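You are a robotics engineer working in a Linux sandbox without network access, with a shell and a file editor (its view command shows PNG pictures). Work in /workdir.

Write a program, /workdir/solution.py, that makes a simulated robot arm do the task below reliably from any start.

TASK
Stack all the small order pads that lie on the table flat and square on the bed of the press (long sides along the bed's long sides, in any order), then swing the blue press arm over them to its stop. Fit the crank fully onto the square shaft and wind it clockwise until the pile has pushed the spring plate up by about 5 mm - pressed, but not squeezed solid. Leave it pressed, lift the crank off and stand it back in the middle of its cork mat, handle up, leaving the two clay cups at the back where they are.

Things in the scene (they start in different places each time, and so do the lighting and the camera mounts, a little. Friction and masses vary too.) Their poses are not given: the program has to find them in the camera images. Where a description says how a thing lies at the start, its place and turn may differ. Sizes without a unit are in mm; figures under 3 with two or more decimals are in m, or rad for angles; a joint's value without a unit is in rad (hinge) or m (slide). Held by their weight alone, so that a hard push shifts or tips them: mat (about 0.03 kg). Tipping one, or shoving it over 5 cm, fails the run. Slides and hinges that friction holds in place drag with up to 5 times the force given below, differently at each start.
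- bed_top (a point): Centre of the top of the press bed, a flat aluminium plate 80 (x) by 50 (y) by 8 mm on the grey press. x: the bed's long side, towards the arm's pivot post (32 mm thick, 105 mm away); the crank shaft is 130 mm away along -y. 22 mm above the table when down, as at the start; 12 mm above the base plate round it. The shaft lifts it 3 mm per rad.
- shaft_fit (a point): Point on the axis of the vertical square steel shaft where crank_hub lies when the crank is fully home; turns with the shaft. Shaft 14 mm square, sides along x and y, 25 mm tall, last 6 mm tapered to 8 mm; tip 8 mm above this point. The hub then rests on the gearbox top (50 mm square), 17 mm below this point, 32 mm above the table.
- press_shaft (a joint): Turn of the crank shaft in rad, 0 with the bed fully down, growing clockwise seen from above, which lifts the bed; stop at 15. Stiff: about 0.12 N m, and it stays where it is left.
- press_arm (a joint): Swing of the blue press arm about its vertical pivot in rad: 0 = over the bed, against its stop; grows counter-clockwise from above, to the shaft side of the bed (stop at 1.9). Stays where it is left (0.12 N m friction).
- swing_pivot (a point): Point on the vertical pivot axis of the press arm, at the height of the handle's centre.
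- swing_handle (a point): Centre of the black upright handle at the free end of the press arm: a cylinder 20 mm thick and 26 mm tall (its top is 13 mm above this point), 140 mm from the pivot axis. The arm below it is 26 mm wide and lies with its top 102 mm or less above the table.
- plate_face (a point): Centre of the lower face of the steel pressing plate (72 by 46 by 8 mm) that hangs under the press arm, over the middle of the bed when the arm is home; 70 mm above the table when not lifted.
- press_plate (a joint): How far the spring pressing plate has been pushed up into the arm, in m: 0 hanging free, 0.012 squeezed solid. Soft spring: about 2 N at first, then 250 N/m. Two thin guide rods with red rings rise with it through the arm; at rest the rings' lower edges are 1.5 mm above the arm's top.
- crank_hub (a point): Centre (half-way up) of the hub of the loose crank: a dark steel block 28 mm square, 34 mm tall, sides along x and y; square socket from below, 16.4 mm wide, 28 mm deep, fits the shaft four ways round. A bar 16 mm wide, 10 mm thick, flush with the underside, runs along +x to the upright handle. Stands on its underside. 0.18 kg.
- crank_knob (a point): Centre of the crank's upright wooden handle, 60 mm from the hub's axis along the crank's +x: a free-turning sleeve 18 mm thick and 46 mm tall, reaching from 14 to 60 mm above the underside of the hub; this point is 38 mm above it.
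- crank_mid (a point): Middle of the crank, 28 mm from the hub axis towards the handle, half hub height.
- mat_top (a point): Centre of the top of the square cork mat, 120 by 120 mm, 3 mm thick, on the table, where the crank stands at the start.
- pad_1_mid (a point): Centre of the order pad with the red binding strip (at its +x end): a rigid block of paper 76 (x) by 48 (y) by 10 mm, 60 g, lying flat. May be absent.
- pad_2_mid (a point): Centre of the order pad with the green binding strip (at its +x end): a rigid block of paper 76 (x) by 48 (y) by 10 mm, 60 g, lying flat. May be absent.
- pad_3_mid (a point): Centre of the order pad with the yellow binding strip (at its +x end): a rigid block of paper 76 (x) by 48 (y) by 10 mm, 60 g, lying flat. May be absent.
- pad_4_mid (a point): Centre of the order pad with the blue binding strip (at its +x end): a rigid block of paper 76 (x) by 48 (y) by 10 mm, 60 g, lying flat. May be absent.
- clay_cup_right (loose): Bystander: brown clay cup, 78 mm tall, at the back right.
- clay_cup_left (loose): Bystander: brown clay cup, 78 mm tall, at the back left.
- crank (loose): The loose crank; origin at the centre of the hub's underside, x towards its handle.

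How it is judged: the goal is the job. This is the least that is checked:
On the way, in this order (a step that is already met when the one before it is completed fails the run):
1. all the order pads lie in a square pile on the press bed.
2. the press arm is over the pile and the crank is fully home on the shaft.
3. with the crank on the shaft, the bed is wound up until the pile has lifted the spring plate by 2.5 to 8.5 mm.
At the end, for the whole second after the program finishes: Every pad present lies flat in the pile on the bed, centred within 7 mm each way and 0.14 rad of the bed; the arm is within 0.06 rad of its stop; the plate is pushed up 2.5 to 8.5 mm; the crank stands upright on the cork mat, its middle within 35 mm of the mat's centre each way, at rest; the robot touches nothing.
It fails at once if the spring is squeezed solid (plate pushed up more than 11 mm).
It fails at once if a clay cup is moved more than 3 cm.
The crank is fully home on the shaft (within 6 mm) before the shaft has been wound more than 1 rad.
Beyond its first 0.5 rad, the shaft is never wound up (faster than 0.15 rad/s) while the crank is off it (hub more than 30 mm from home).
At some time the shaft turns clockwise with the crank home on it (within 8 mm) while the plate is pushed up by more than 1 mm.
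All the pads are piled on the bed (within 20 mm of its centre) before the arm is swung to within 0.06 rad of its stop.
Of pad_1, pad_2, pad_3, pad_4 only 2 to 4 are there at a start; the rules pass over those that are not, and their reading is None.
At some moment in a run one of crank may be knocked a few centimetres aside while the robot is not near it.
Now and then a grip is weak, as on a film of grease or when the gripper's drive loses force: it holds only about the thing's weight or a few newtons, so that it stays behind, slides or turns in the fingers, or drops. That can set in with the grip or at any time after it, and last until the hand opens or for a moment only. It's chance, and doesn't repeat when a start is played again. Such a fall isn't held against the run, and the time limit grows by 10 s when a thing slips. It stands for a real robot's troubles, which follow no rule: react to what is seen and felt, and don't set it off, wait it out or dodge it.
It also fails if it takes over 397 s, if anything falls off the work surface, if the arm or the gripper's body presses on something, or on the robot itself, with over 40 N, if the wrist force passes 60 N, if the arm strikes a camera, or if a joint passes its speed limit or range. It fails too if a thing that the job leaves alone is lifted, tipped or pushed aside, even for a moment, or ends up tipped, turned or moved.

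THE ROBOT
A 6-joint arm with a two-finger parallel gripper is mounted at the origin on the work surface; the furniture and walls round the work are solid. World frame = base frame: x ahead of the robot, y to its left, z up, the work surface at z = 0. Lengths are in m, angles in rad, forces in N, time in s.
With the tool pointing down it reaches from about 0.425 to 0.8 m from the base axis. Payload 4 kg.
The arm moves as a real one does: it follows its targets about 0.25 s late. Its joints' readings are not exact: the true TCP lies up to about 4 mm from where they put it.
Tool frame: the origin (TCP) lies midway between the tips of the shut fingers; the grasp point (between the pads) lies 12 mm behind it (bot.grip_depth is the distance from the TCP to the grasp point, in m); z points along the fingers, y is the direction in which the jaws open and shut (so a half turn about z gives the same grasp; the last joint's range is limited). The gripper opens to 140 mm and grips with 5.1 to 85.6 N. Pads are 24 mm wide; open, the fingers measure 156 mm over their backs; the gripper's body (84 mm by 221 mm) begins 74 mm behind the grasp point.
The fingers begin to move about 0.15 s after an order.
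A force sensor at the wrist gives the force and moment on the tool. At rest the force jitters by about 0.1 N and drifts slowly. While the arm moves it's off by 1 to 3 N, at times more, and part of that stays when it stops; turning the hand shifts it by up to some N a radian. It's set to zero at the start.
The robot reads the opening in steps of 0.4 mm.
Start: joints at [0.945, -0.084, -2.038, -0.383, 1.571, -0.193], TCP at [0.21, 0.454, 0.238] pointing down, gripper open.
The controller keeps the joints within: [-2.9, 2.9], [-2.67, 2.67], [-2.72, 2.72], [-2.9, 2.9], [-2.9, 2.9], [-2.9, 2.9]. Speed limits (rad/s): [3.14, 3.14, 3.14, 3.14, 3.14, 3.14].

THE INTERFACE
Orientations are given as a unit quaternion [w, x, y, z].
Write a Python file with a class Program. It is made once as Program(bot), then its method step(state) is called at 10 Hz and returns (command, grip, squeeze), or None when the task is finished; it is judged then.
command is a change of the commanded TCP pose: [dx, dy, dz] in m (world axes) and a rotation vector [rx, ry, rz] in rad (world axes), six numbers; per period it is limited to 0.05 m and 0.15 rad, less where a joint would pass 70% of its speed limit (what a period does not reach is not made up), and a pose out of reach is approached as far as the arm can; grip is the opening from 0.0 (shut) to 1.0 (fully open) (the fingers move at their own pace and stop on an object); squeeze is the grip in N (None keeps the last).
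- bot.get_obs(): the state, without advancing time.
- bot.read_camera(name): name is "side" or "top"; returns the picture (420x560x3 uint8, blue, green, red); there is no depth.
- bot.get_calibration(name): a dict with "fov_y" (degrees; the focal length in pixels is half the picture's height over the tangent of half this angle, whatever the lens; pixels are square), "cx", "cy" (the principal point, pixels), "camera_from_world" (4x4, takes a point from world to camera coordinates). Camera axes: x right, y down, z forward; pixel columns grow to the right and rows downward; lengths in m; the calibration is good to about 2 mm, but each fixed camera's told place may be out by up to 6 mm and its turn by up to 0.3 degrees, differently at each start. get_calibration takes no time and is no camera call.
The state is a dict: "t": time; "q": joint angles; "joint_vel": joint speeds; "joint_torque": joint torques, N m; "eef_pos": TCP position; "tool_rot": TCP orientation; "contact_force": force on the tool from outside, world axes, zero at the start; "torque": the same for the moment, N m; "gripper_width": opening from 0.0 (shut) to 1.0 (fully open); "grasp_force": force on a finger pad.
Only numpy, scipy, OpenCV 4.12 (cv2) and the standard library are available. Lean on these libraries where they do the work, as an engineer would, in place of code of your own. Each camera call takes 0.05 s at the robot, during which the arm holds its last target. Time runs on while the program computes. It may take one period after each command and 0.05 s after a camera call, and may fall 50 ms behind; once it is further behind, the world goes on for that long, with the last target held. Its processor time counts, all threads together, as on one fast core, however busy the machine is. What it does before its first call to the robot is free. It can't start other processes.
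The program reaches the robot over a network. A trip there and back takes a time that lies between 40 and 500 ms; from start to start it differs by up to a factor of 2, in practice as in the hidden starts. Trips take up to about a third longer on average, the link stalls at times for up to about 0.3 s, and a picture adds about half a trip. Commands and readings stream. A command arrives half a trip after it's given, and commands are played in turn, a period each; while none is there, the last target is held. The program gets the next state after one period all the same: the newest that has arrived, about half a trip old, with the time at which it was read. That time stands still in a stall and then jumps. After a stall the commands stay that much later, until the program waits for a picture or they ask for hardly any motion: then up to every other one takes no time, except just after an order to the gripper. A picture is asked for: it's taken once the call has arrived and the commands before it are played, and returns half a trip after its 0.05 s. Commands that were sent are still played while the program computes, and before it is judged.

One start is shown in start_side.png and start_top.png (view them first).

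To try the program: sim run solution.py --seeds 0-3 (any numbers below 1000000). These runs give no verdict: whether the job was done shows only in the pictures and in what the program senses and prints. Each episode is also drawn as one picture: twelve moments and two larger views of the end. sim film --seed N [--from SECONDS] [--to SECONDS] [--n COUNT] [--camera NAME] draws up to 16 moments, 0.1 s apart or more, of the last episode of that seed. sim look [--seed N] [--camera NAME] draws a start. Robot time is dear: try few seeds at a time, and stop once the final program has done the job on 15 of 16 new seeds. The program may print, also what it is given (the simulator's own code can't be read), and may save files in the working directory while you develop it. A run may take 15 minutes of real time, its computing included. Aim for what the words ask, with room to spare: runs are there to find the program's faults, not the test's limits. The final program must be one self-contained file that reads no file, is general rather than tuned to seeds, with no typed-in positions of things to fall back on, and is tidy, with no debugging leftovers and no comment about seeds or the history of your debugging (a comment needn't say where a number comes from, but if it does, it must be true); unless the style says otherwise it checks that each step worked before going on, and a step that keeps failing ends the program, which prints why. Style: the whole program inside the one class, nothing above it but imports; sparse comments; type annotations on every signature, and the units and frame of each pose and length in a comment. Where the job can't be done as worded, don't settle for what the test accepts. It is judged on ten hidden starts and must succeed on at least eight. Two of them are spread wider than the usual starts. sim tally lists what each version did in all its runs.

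View /workdir/start_side.png

View /workdir/start_top.png

```bash
cd /workdir; ls -la; sim --help; sim run --help; sim look --help; sim film --help; nproc; python3 -V
```

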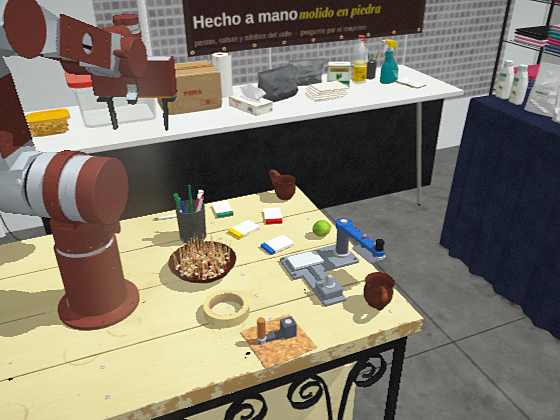

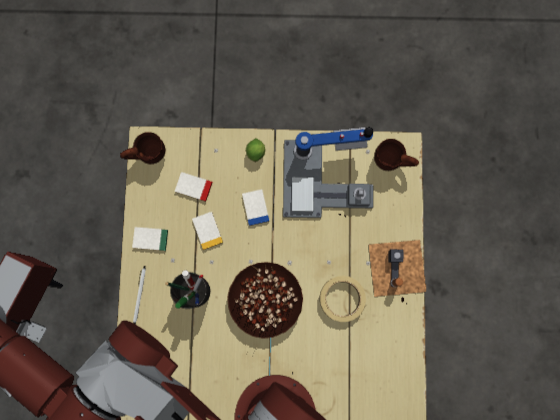

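```text
total 696
drwxr-xr-x  3 agent agent   4096 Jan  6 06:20 .
drwxr-xr-x 23 root  root    4096 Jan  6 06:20 ..
drwxr-xr-x  2 agent agent   4096 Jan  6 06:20 pics
-rw-r--r--  1 agent agent 437034 Jan  1  1970 start_side.png
-rw-r--r--  1 agent agent 260800 Jan  1  1970 start_top.png
usage: sim [-h] {run,look,film,tally} ...

positional arguments:
  {run,look,film,tally}

options:
  -h, --help            show this help message and exit
usage: sim run [-h] [--seeds SEEDS] [--film] program

positional arguments:
  program

options:
  -h, --help     show this help message and exit
  --seeds SEEDS
  --film
usage: sim look [-h] [--seed SEED] [--camera CAMERA]

options:
  -h, --help       show this help message and exit
  --seed SEED
  --camera CAMERA
usage: sim film [-h] [--seed SEED] [--from START] [--to STOP] [--n N]
                [--camera CAMERA]

options:
  -h, --help       show this help message and exit
  --seed SEED
  --from START
  --to STOP
  --n N
  --camera CAMERA
4
Python 3.13.15
```

```bash
cd /workdir; for s in 0 1 2 3 4 5; do sim look --seed $s; done; ls pics; sim tally; python3 -c "import cv2,scipy,numpy;print(cv2.__version__,scipy.__version__,numpy.__version__)"; pip list 2>/dev/null
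```

```text
picture: /workdir/pics/look_1.png
picture: /workdir/pics/look_2.png
picture: /workdir/pics/look_3.png
picture: /workdir/pics/look_4.png
picture: /workdir/pics/look_5.png
picture: /workdir/pics/look_6.png
look_1.png
look_2.png
look_3.png
look_4.png
look_5.png
look_6.png
no runs yet
4.12.0 1.16.1 2.3.5
```

View /workdir/pics/look_1.png

```bash
cd /workdir; python3 -c "
import cv2
for i in range(1,7): print(cv2.imread(f'pics/look_{i}.png').shape)"
```

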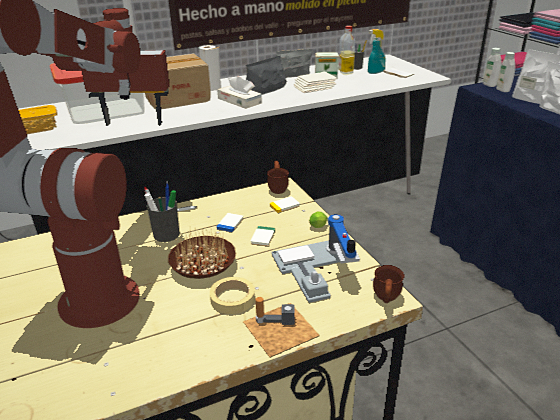

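```text
(420, 560, 3)
(420, 560, 3)
(420, 560, 3)
(420, 560, 3)
(420, 560, 3)
(420, 560, 3)
```

```bash
cd /workdir; mkdir -p data; cat > cap.py <<'E'
import numpy as np, pickle, os, time, glob
class Program:
    def __init__(s,bot):
        s.bot=bot
    def step(s,st):
        b=s.bot
        d={'st':st,'gd':b.grip_depth}
        for n in('top','side'):
            d[n]=[b.read_camera(n) for _ in range(3)]
            d['c'+n]=b.get_calibration(n)
        k=len(glob.glob('/workdir/data/cap_*.pkl'))
        pickle.dump(d,open(f'/workdir/data/cap_{k}.pkl','wb'))
        print(k,st,d['ctop'],d['cside'],b.get_obs()['t'])
        return None
E
time sim run cap.py --seeds 0; ls data pics
```

```text
seed 0: ran (4.95 s)
  peaks (forces smoothed over 0.04 s; joint_speed as a share of its limit): {'wrist_N': 0.44, 'joint_speed': 0.0}
  printed:
    0 {'t': 0.0, 'q': array([ 0.94454437, -0.07925689, -2.04719243, -0.37871691,  1.5708336 ,
           -0.19250384]), 'joint_vel': array([-0.00016788, -0.002803  ,  0.0034299 , -0.00355915, -0.00141838,
            0.00015144]), 'joint_torque': array([ 4.12468345e-02, -2.34072128e+01,  2.59162711e+01, -6.11759819e+00,
           -1.27036850e-02,  2.01336094e-02]), 'eef_pos': array([0.20716999, 0.44961542, 0.23046794]), 'tool_rot': array([ 0.00336515,  0.84266084,  0.53836592, -0.00857432]), 'contact_force': array([0., 0., 0.]), 'torque': array([-7.33245054e-05, -1.03169922e-03,  6.24085585e-04]), 'grasp_force': 0.0, 'gripper_width': 1.001146233803218} {'fov_y': 38.22764358419953, 'cx': 279.70117008708706, 'cy': 208.1231874495765, 'camera_from_world': array([[ 0.00260103, -0.99999406,  0.00226165,  0.0171869 ],
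           [-0.98509483, -0.00295125, -0.17198681,  0.48012974],
           [ 0.17199246, -0.00178059, -0.98509666,  1.32628766],
           [ 0.        ,  0.        ,  0.        ,  1.        ]])} {'fov_y': 43.44073846371133, 'cx': 280.1094905724802, 'cy': 220.42605243888318, 'camera_from_world': array([[ 0.90936929, -0.41548759, -0.02043398, -0.4129947 ],
           [-0.23542195, -0.47352179, -0.84873648,  0.18330952],
           [ 0.34296354,  0.7766255 , -0.52842108,  1.2104958 ],
           [ 0.        ,  0.        ,  0.        ,  1.        ]])} 3.475
1 run
data:
cap_0.pkl

pics:
look_1.png
look_2.png
look_3.png
look_4.png
look_5.png
look_6.png

real	0m16.266s
user	0m0.066s
sys	0m0.037s
```

```bash
cd /workdir; sed -i 's/print(k,st.*/print(k,b.get_obs()["t"])/' cap.py; for s in 1 2 3 4 5 6 7 8 9 10 11; do sim run cap.py --seeds $s | tail -2 | head -1; done; python3 - <<'E'
import pickle,cv2,numpy as np
D=[pickle.load(open(f'data/cap_{k}.pkl','rb')) for k in range(12)]
for n in('top','side'):
  for j in range(2):
    ims=[]
    for d in D[6*j:6*j+6]:
        im=d[n][0]
        im=im[100:380,90:470] if n=='top' else im[130:400,110:450]
        ims.append(cv2.resize(im,None,fx=1.7,fy=1.7,interpolation=cv2.INTER_CUBIC))
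    cv2.imwrite(f'pics/m_{n}{j}.png',np.vstack([np.hstack(ims[:3]),np.hstack(ims[3:])]))
for d in D:
    for n in ('ctop','cside'):
        c=d[n];T=c['camera_from_world'];print(n,round(c['fov_y'],2),round(c['cx'],1),round(c['cy'],1),(-T[:3,:3].T@T[:3,3]).round(3),end=' ')
    print(np.std(d['top'][0].astype(float)-d['top'][1])/1.414)
E
```

```text
    1 2.8167
    2 3.4667
    3 3.0917
    4 3.9667
    5 3.6333
    6 2.6
    7 3.9667
    8 3.425
    9 2.2833
    10 3.9167
    11 2.9667
ctop 38.23 279.7 208.1 [0.245 0.021 1.389] cside 43.44 280.1 220.4 [ 0.004 -1.025  0.787] 0.6949179944365138
ctop 38.23 279.7 208.1 [0.245 0.01  1.385] cside 43.44 280.1 220.4 [ 0.021 -1.02   0.81 ] 0.6554140359220666
ctop 38.23 279.7 208.1 [0.231 0.003 1.413] cside 43.44 280.1 220.4 [ 0.026 -1.025  0.805] 0.7273718915701607
ctop 38.23 279.7 208.1 [0.246 0.002 1.408] cside 43.44 280.1 220.4 [ 0.003 -1.027  0.802] 0.5751819038984151
ctop 38.23 279.7 208.1 [0.247 0.008 1.381] cside 43.44 280.1 220.4 [ 0.01  -1.019  0.811] 0.5406507742452316
ctop 38.23 279.7 208.1 [0.221 0.009 1.411] cside 43.44 280.1 220.4 [ 0.032 -1.03   0.796] 0.7775984321244215
ctop 38.23 279.7 208.1 [ 0.229 -0.01   1.412] cside 43.44 280.1 220.4 [ 0.006 -1.03   0.811] 0.6486938458683397
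ctop 38.23 279.7 208.1 [0.246 0.019 1.381] cside 43.44 280.1 220.4 [ 0.005 -1.044  0.781] 0.5776908771424492
ctop 38.23 279.7 208.1 [0.22  0.015 1.403] cside 43.44 280.1 220.4 [ 0.032 -1.017  0.804] 0.6611507861107973
ctop 38.23 279.7 208.1 [0.219 0.004 1.408] cside 43.44 280.1 220.4 [ 0.022 -1.045  0.794] 0.7665007204599467
ctop 38.23 279.7 208.1 [0.234 0.005 1.415] cside 43.44 280.1 220.4 [ 0.018 -1.005  0.787] 0.5789302608219911
ctop 38.23 279.7 208.1 [0.222 0.007 1.383] cside 43.44 280.1 220.4 [ 0.009 -1.028  0.792] 0.5645104855300547
```

View /workdir/pics/m_top0.png

View /workdir/pics/m_top1.png

View /workdir/pics/m_side0.png

View /workdir/pics/m_side1.png

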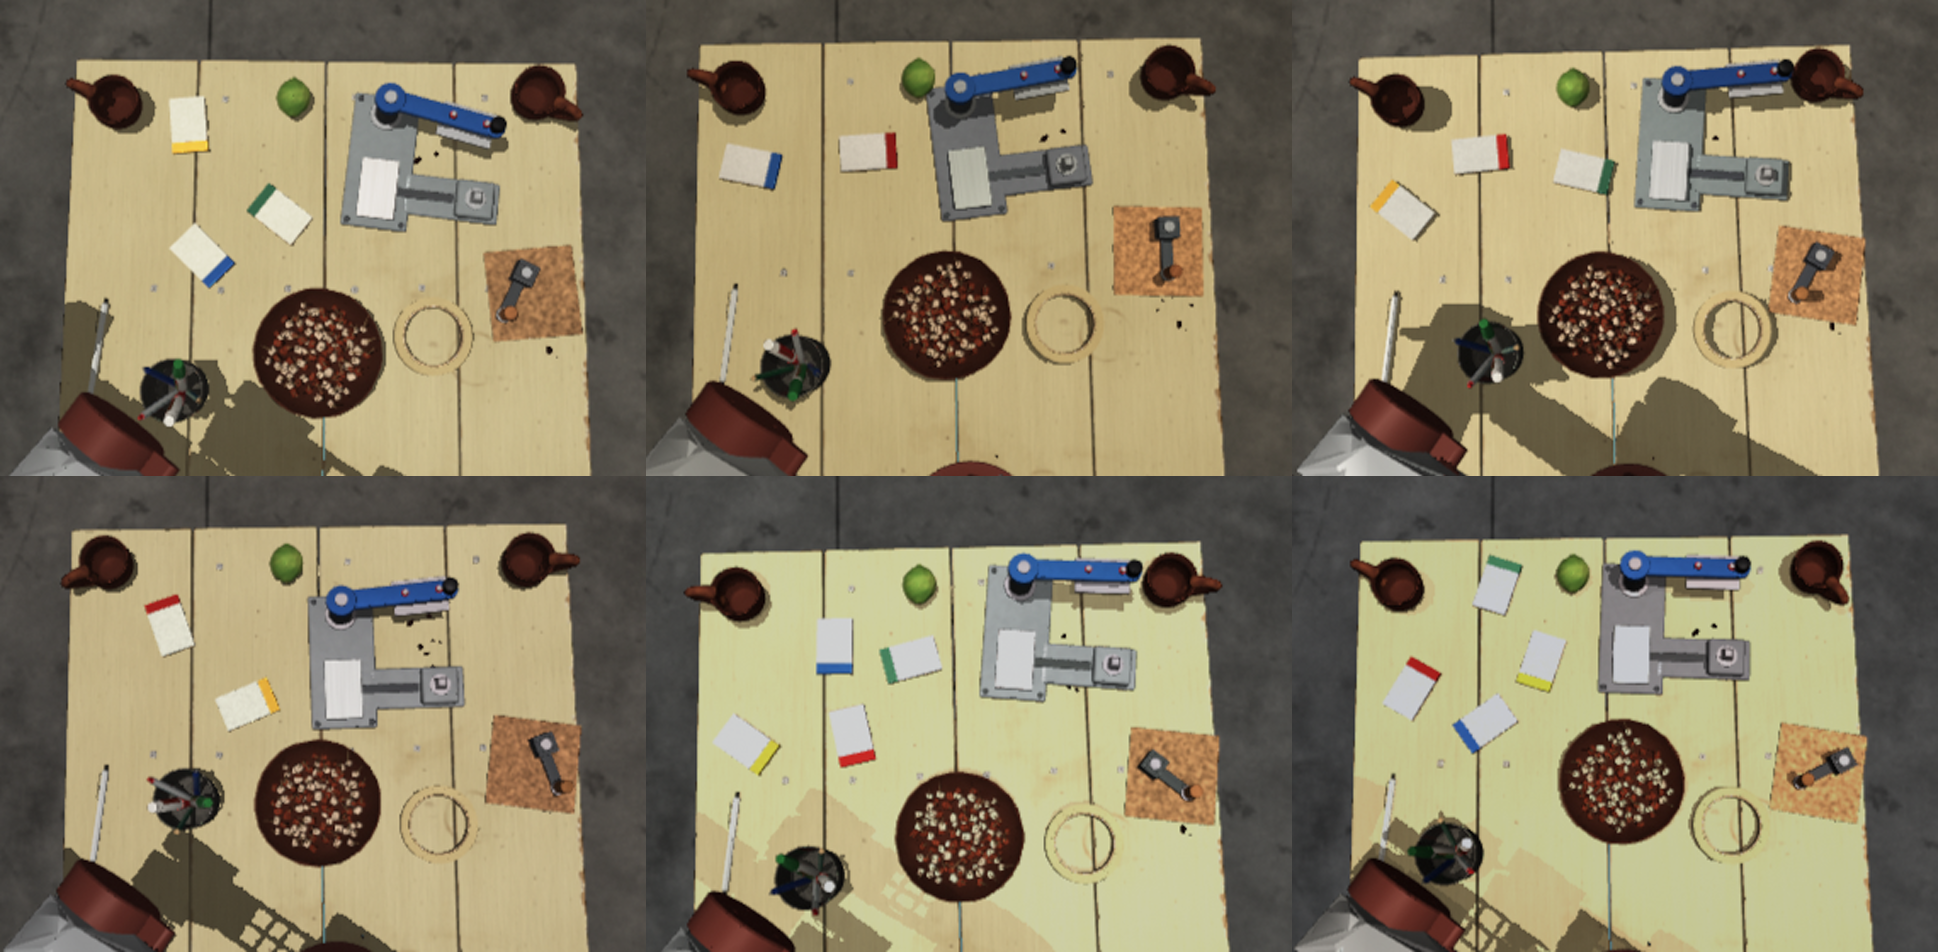

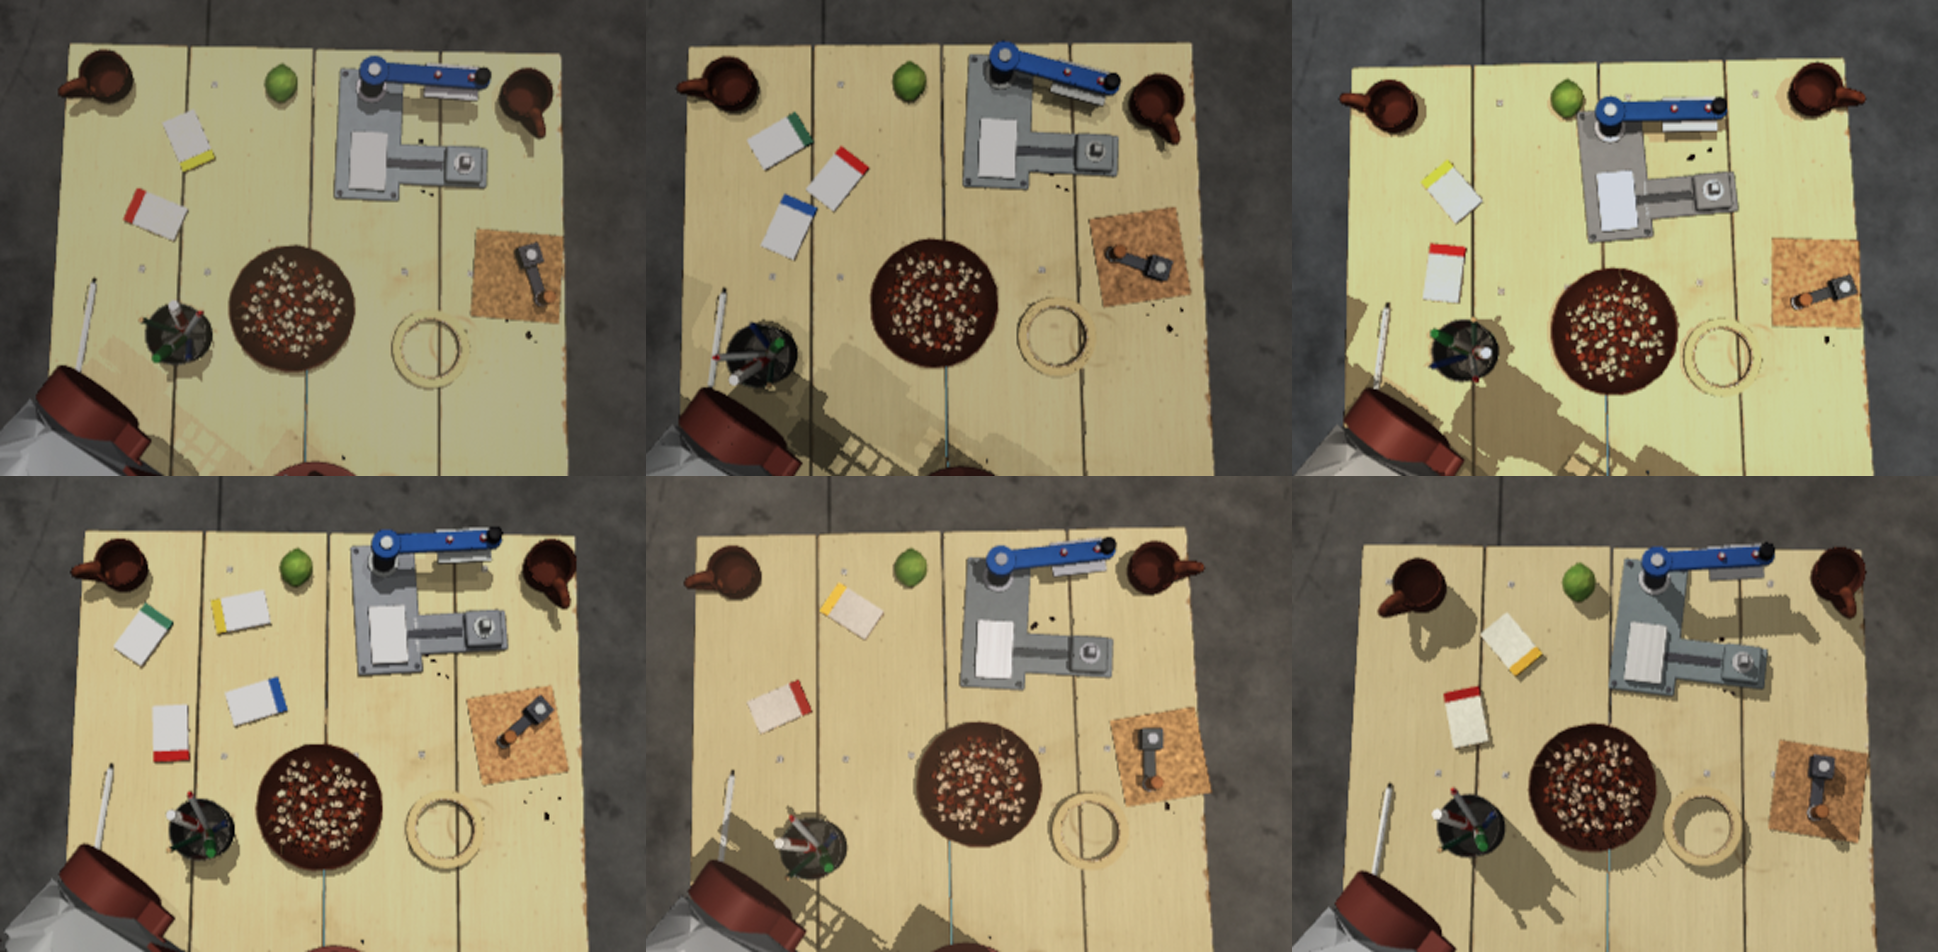

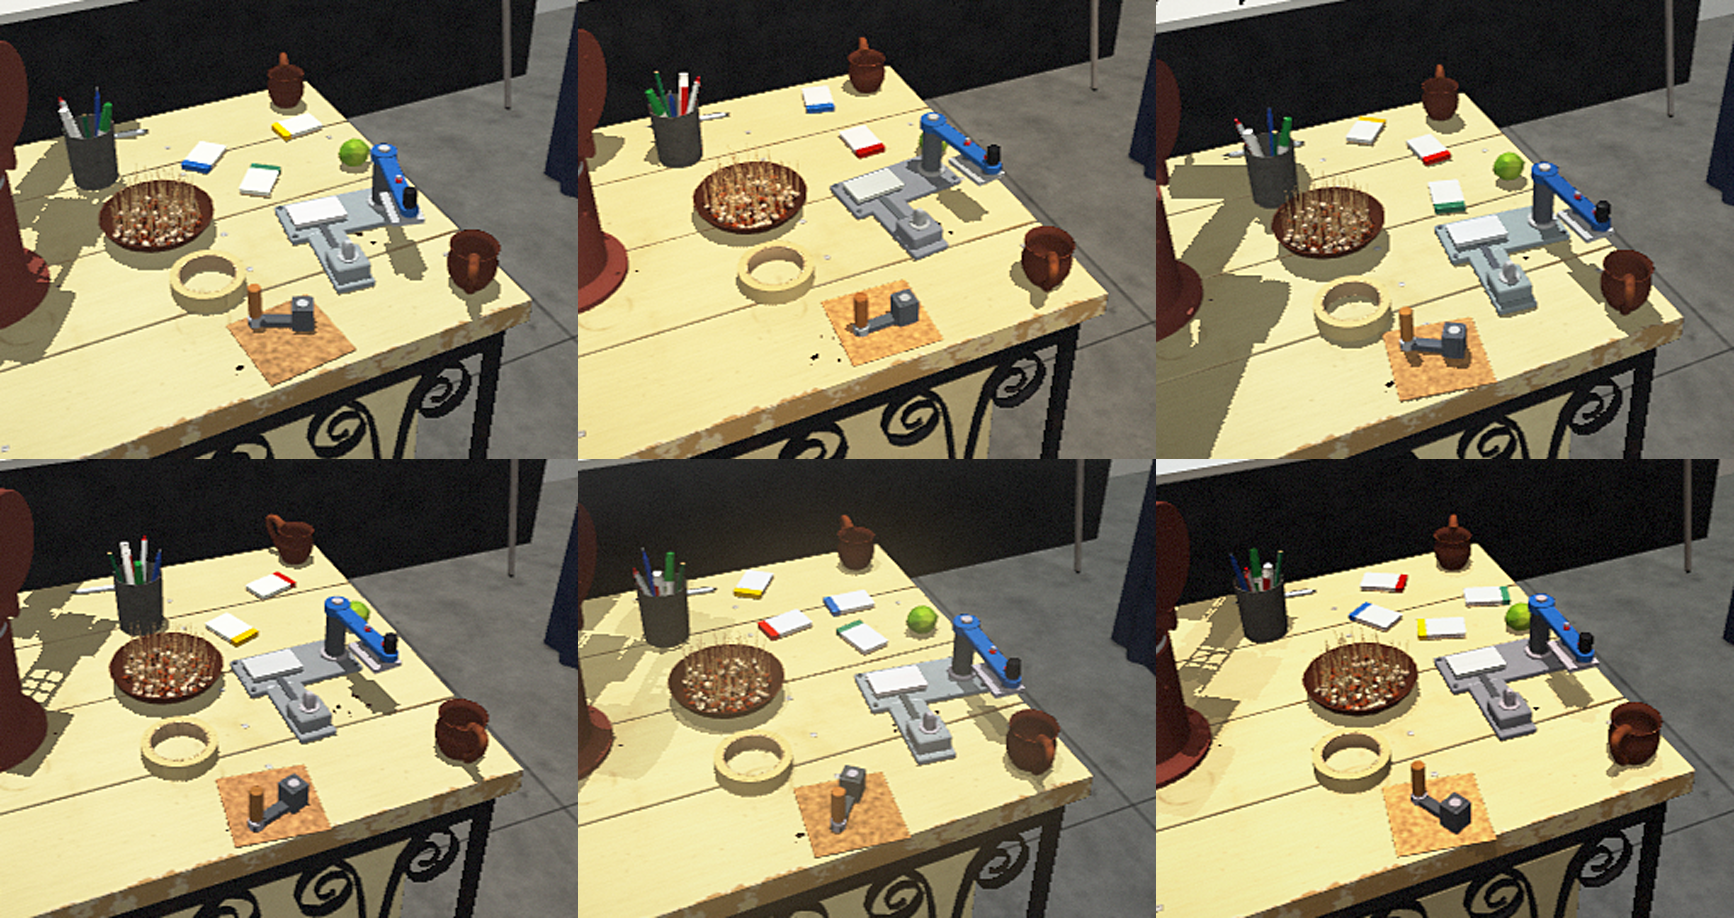

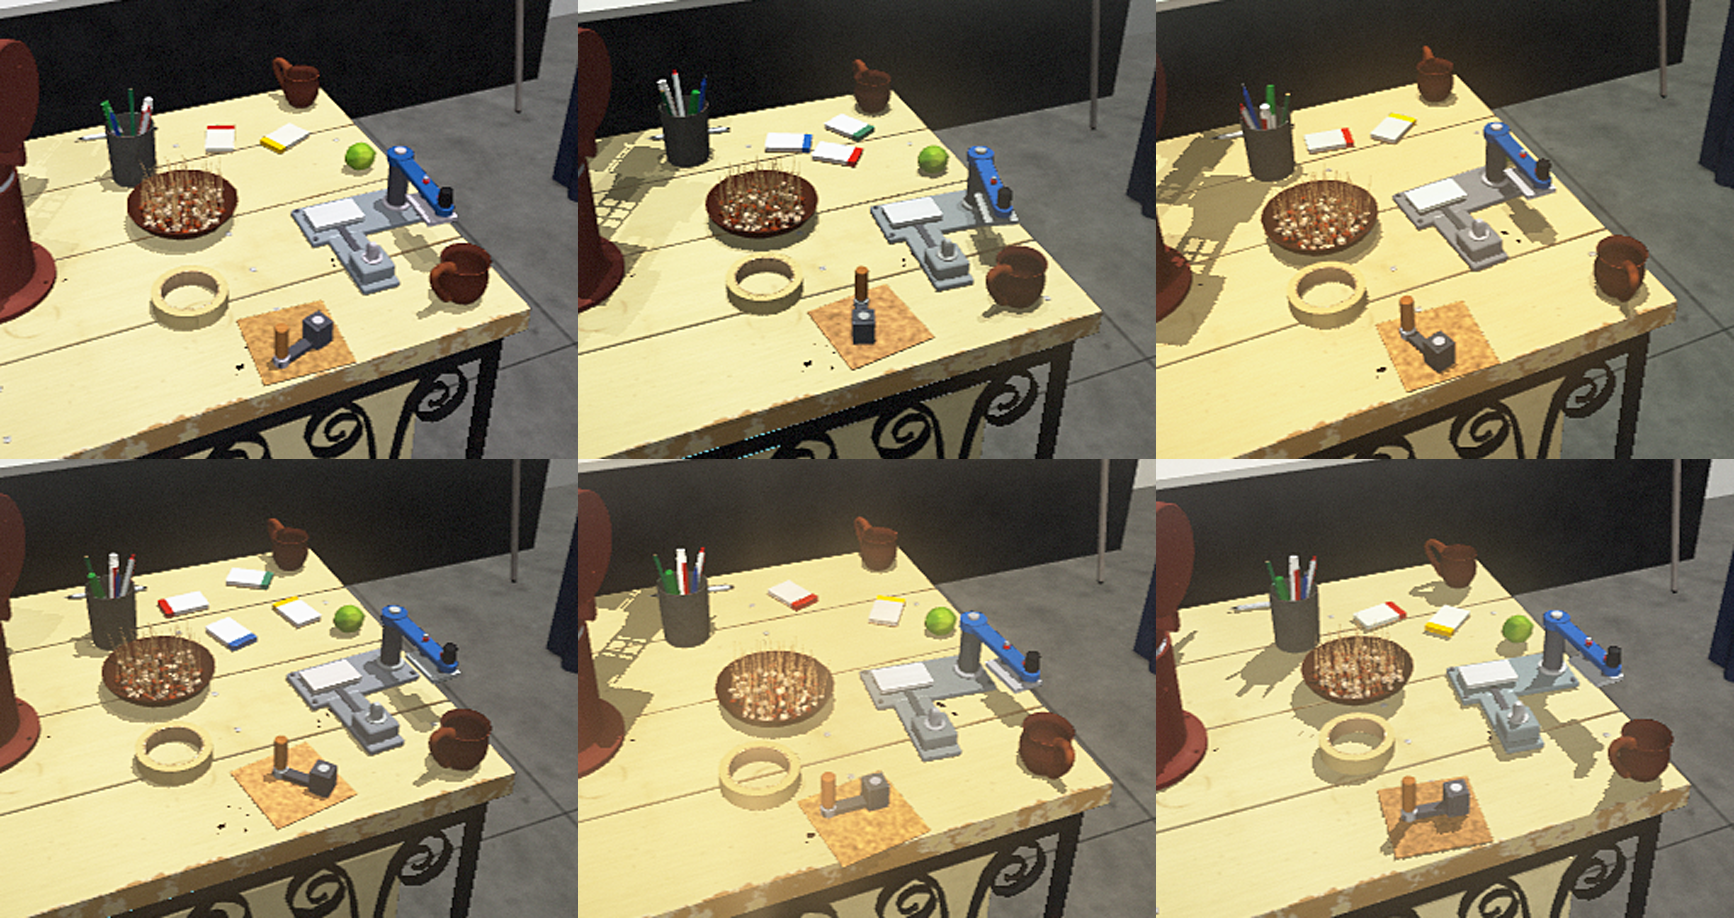

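```bash
cd /workdir; cat > util.py <<'E'
import pickle,cv2,numpy as np
def load(k): return pickle.load(open(f'/workdir/data/cap_{k}.pkl','rb'))
def proj(c,P):
    P=np.asarray(P,float);T=c['camera_from_world'];f=210/np.tan(np.radians(c['fov_y'])/2)
    q=P@T[:3,:3].T+T[:3,3]
    return q[...,:2]/q[...,2:]*f+[c['cx'],c['cy']]
def back(c,uv,z):
    T=c['camera_from_world'];f=210/np.tan(np.radians(c['fov_y'])/2)
    uv=np.asarray(uv,float)
    d=np.concatenate([(uv-[c['cx'],c['cy']])/f,np.ones(uv.shape[:-1]+(1,))],-1)@T[:3,:3]
    o=-T[:3,:3].T@T[:3,3]
    return o+d*((z-o[2])/d[...,2:])
def ortho(im,c,z,x0,x1,y0,y1,r):
    X,Y=np.meshgrid(np.arange(x1,x0,-r),np.arange(y1,y0,-r),indexing='ij')
    uv=proj(c,np.stack([X,Y,0*X+z],-1)).astype(np.float32)
    return cv2.remap(im,uv[...,0],uv[...,1],cv2.INTER_CUBIC)
E
python3 - <<'E'
from util import *
d=load(0)
a=cv2.resize(d['top'][0][130:320,270:450],None,fx=5,fy=5,interpolation=cv2.INTER_NEAREST)
b=cv2.resize(d['side'][0][190:380,230:410],None,fx=5,fy=5,interpolation=cv2.INTER_NEAREST)
cv2.imwrite('pics/z.png',np.hstack([a,b]))
o=[ortho(d[n][0],d['c'+n],0,0.0,0.85,-.42,.42,.001) for n in('top','side')]
for im in o:
  for i in range(0,850,100): cv2.line(im,(0,i+50),(840,i+50),(255,0,0),1)
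  for i in range(20,840,100): cv2.line(im,(i,0),(i,850),(255,0,0),1)
cv2.imwrite('pics/o.png',np.hstack(o))
E
```

View /workdir/pics/z.png

View /workdir/pics/o.png

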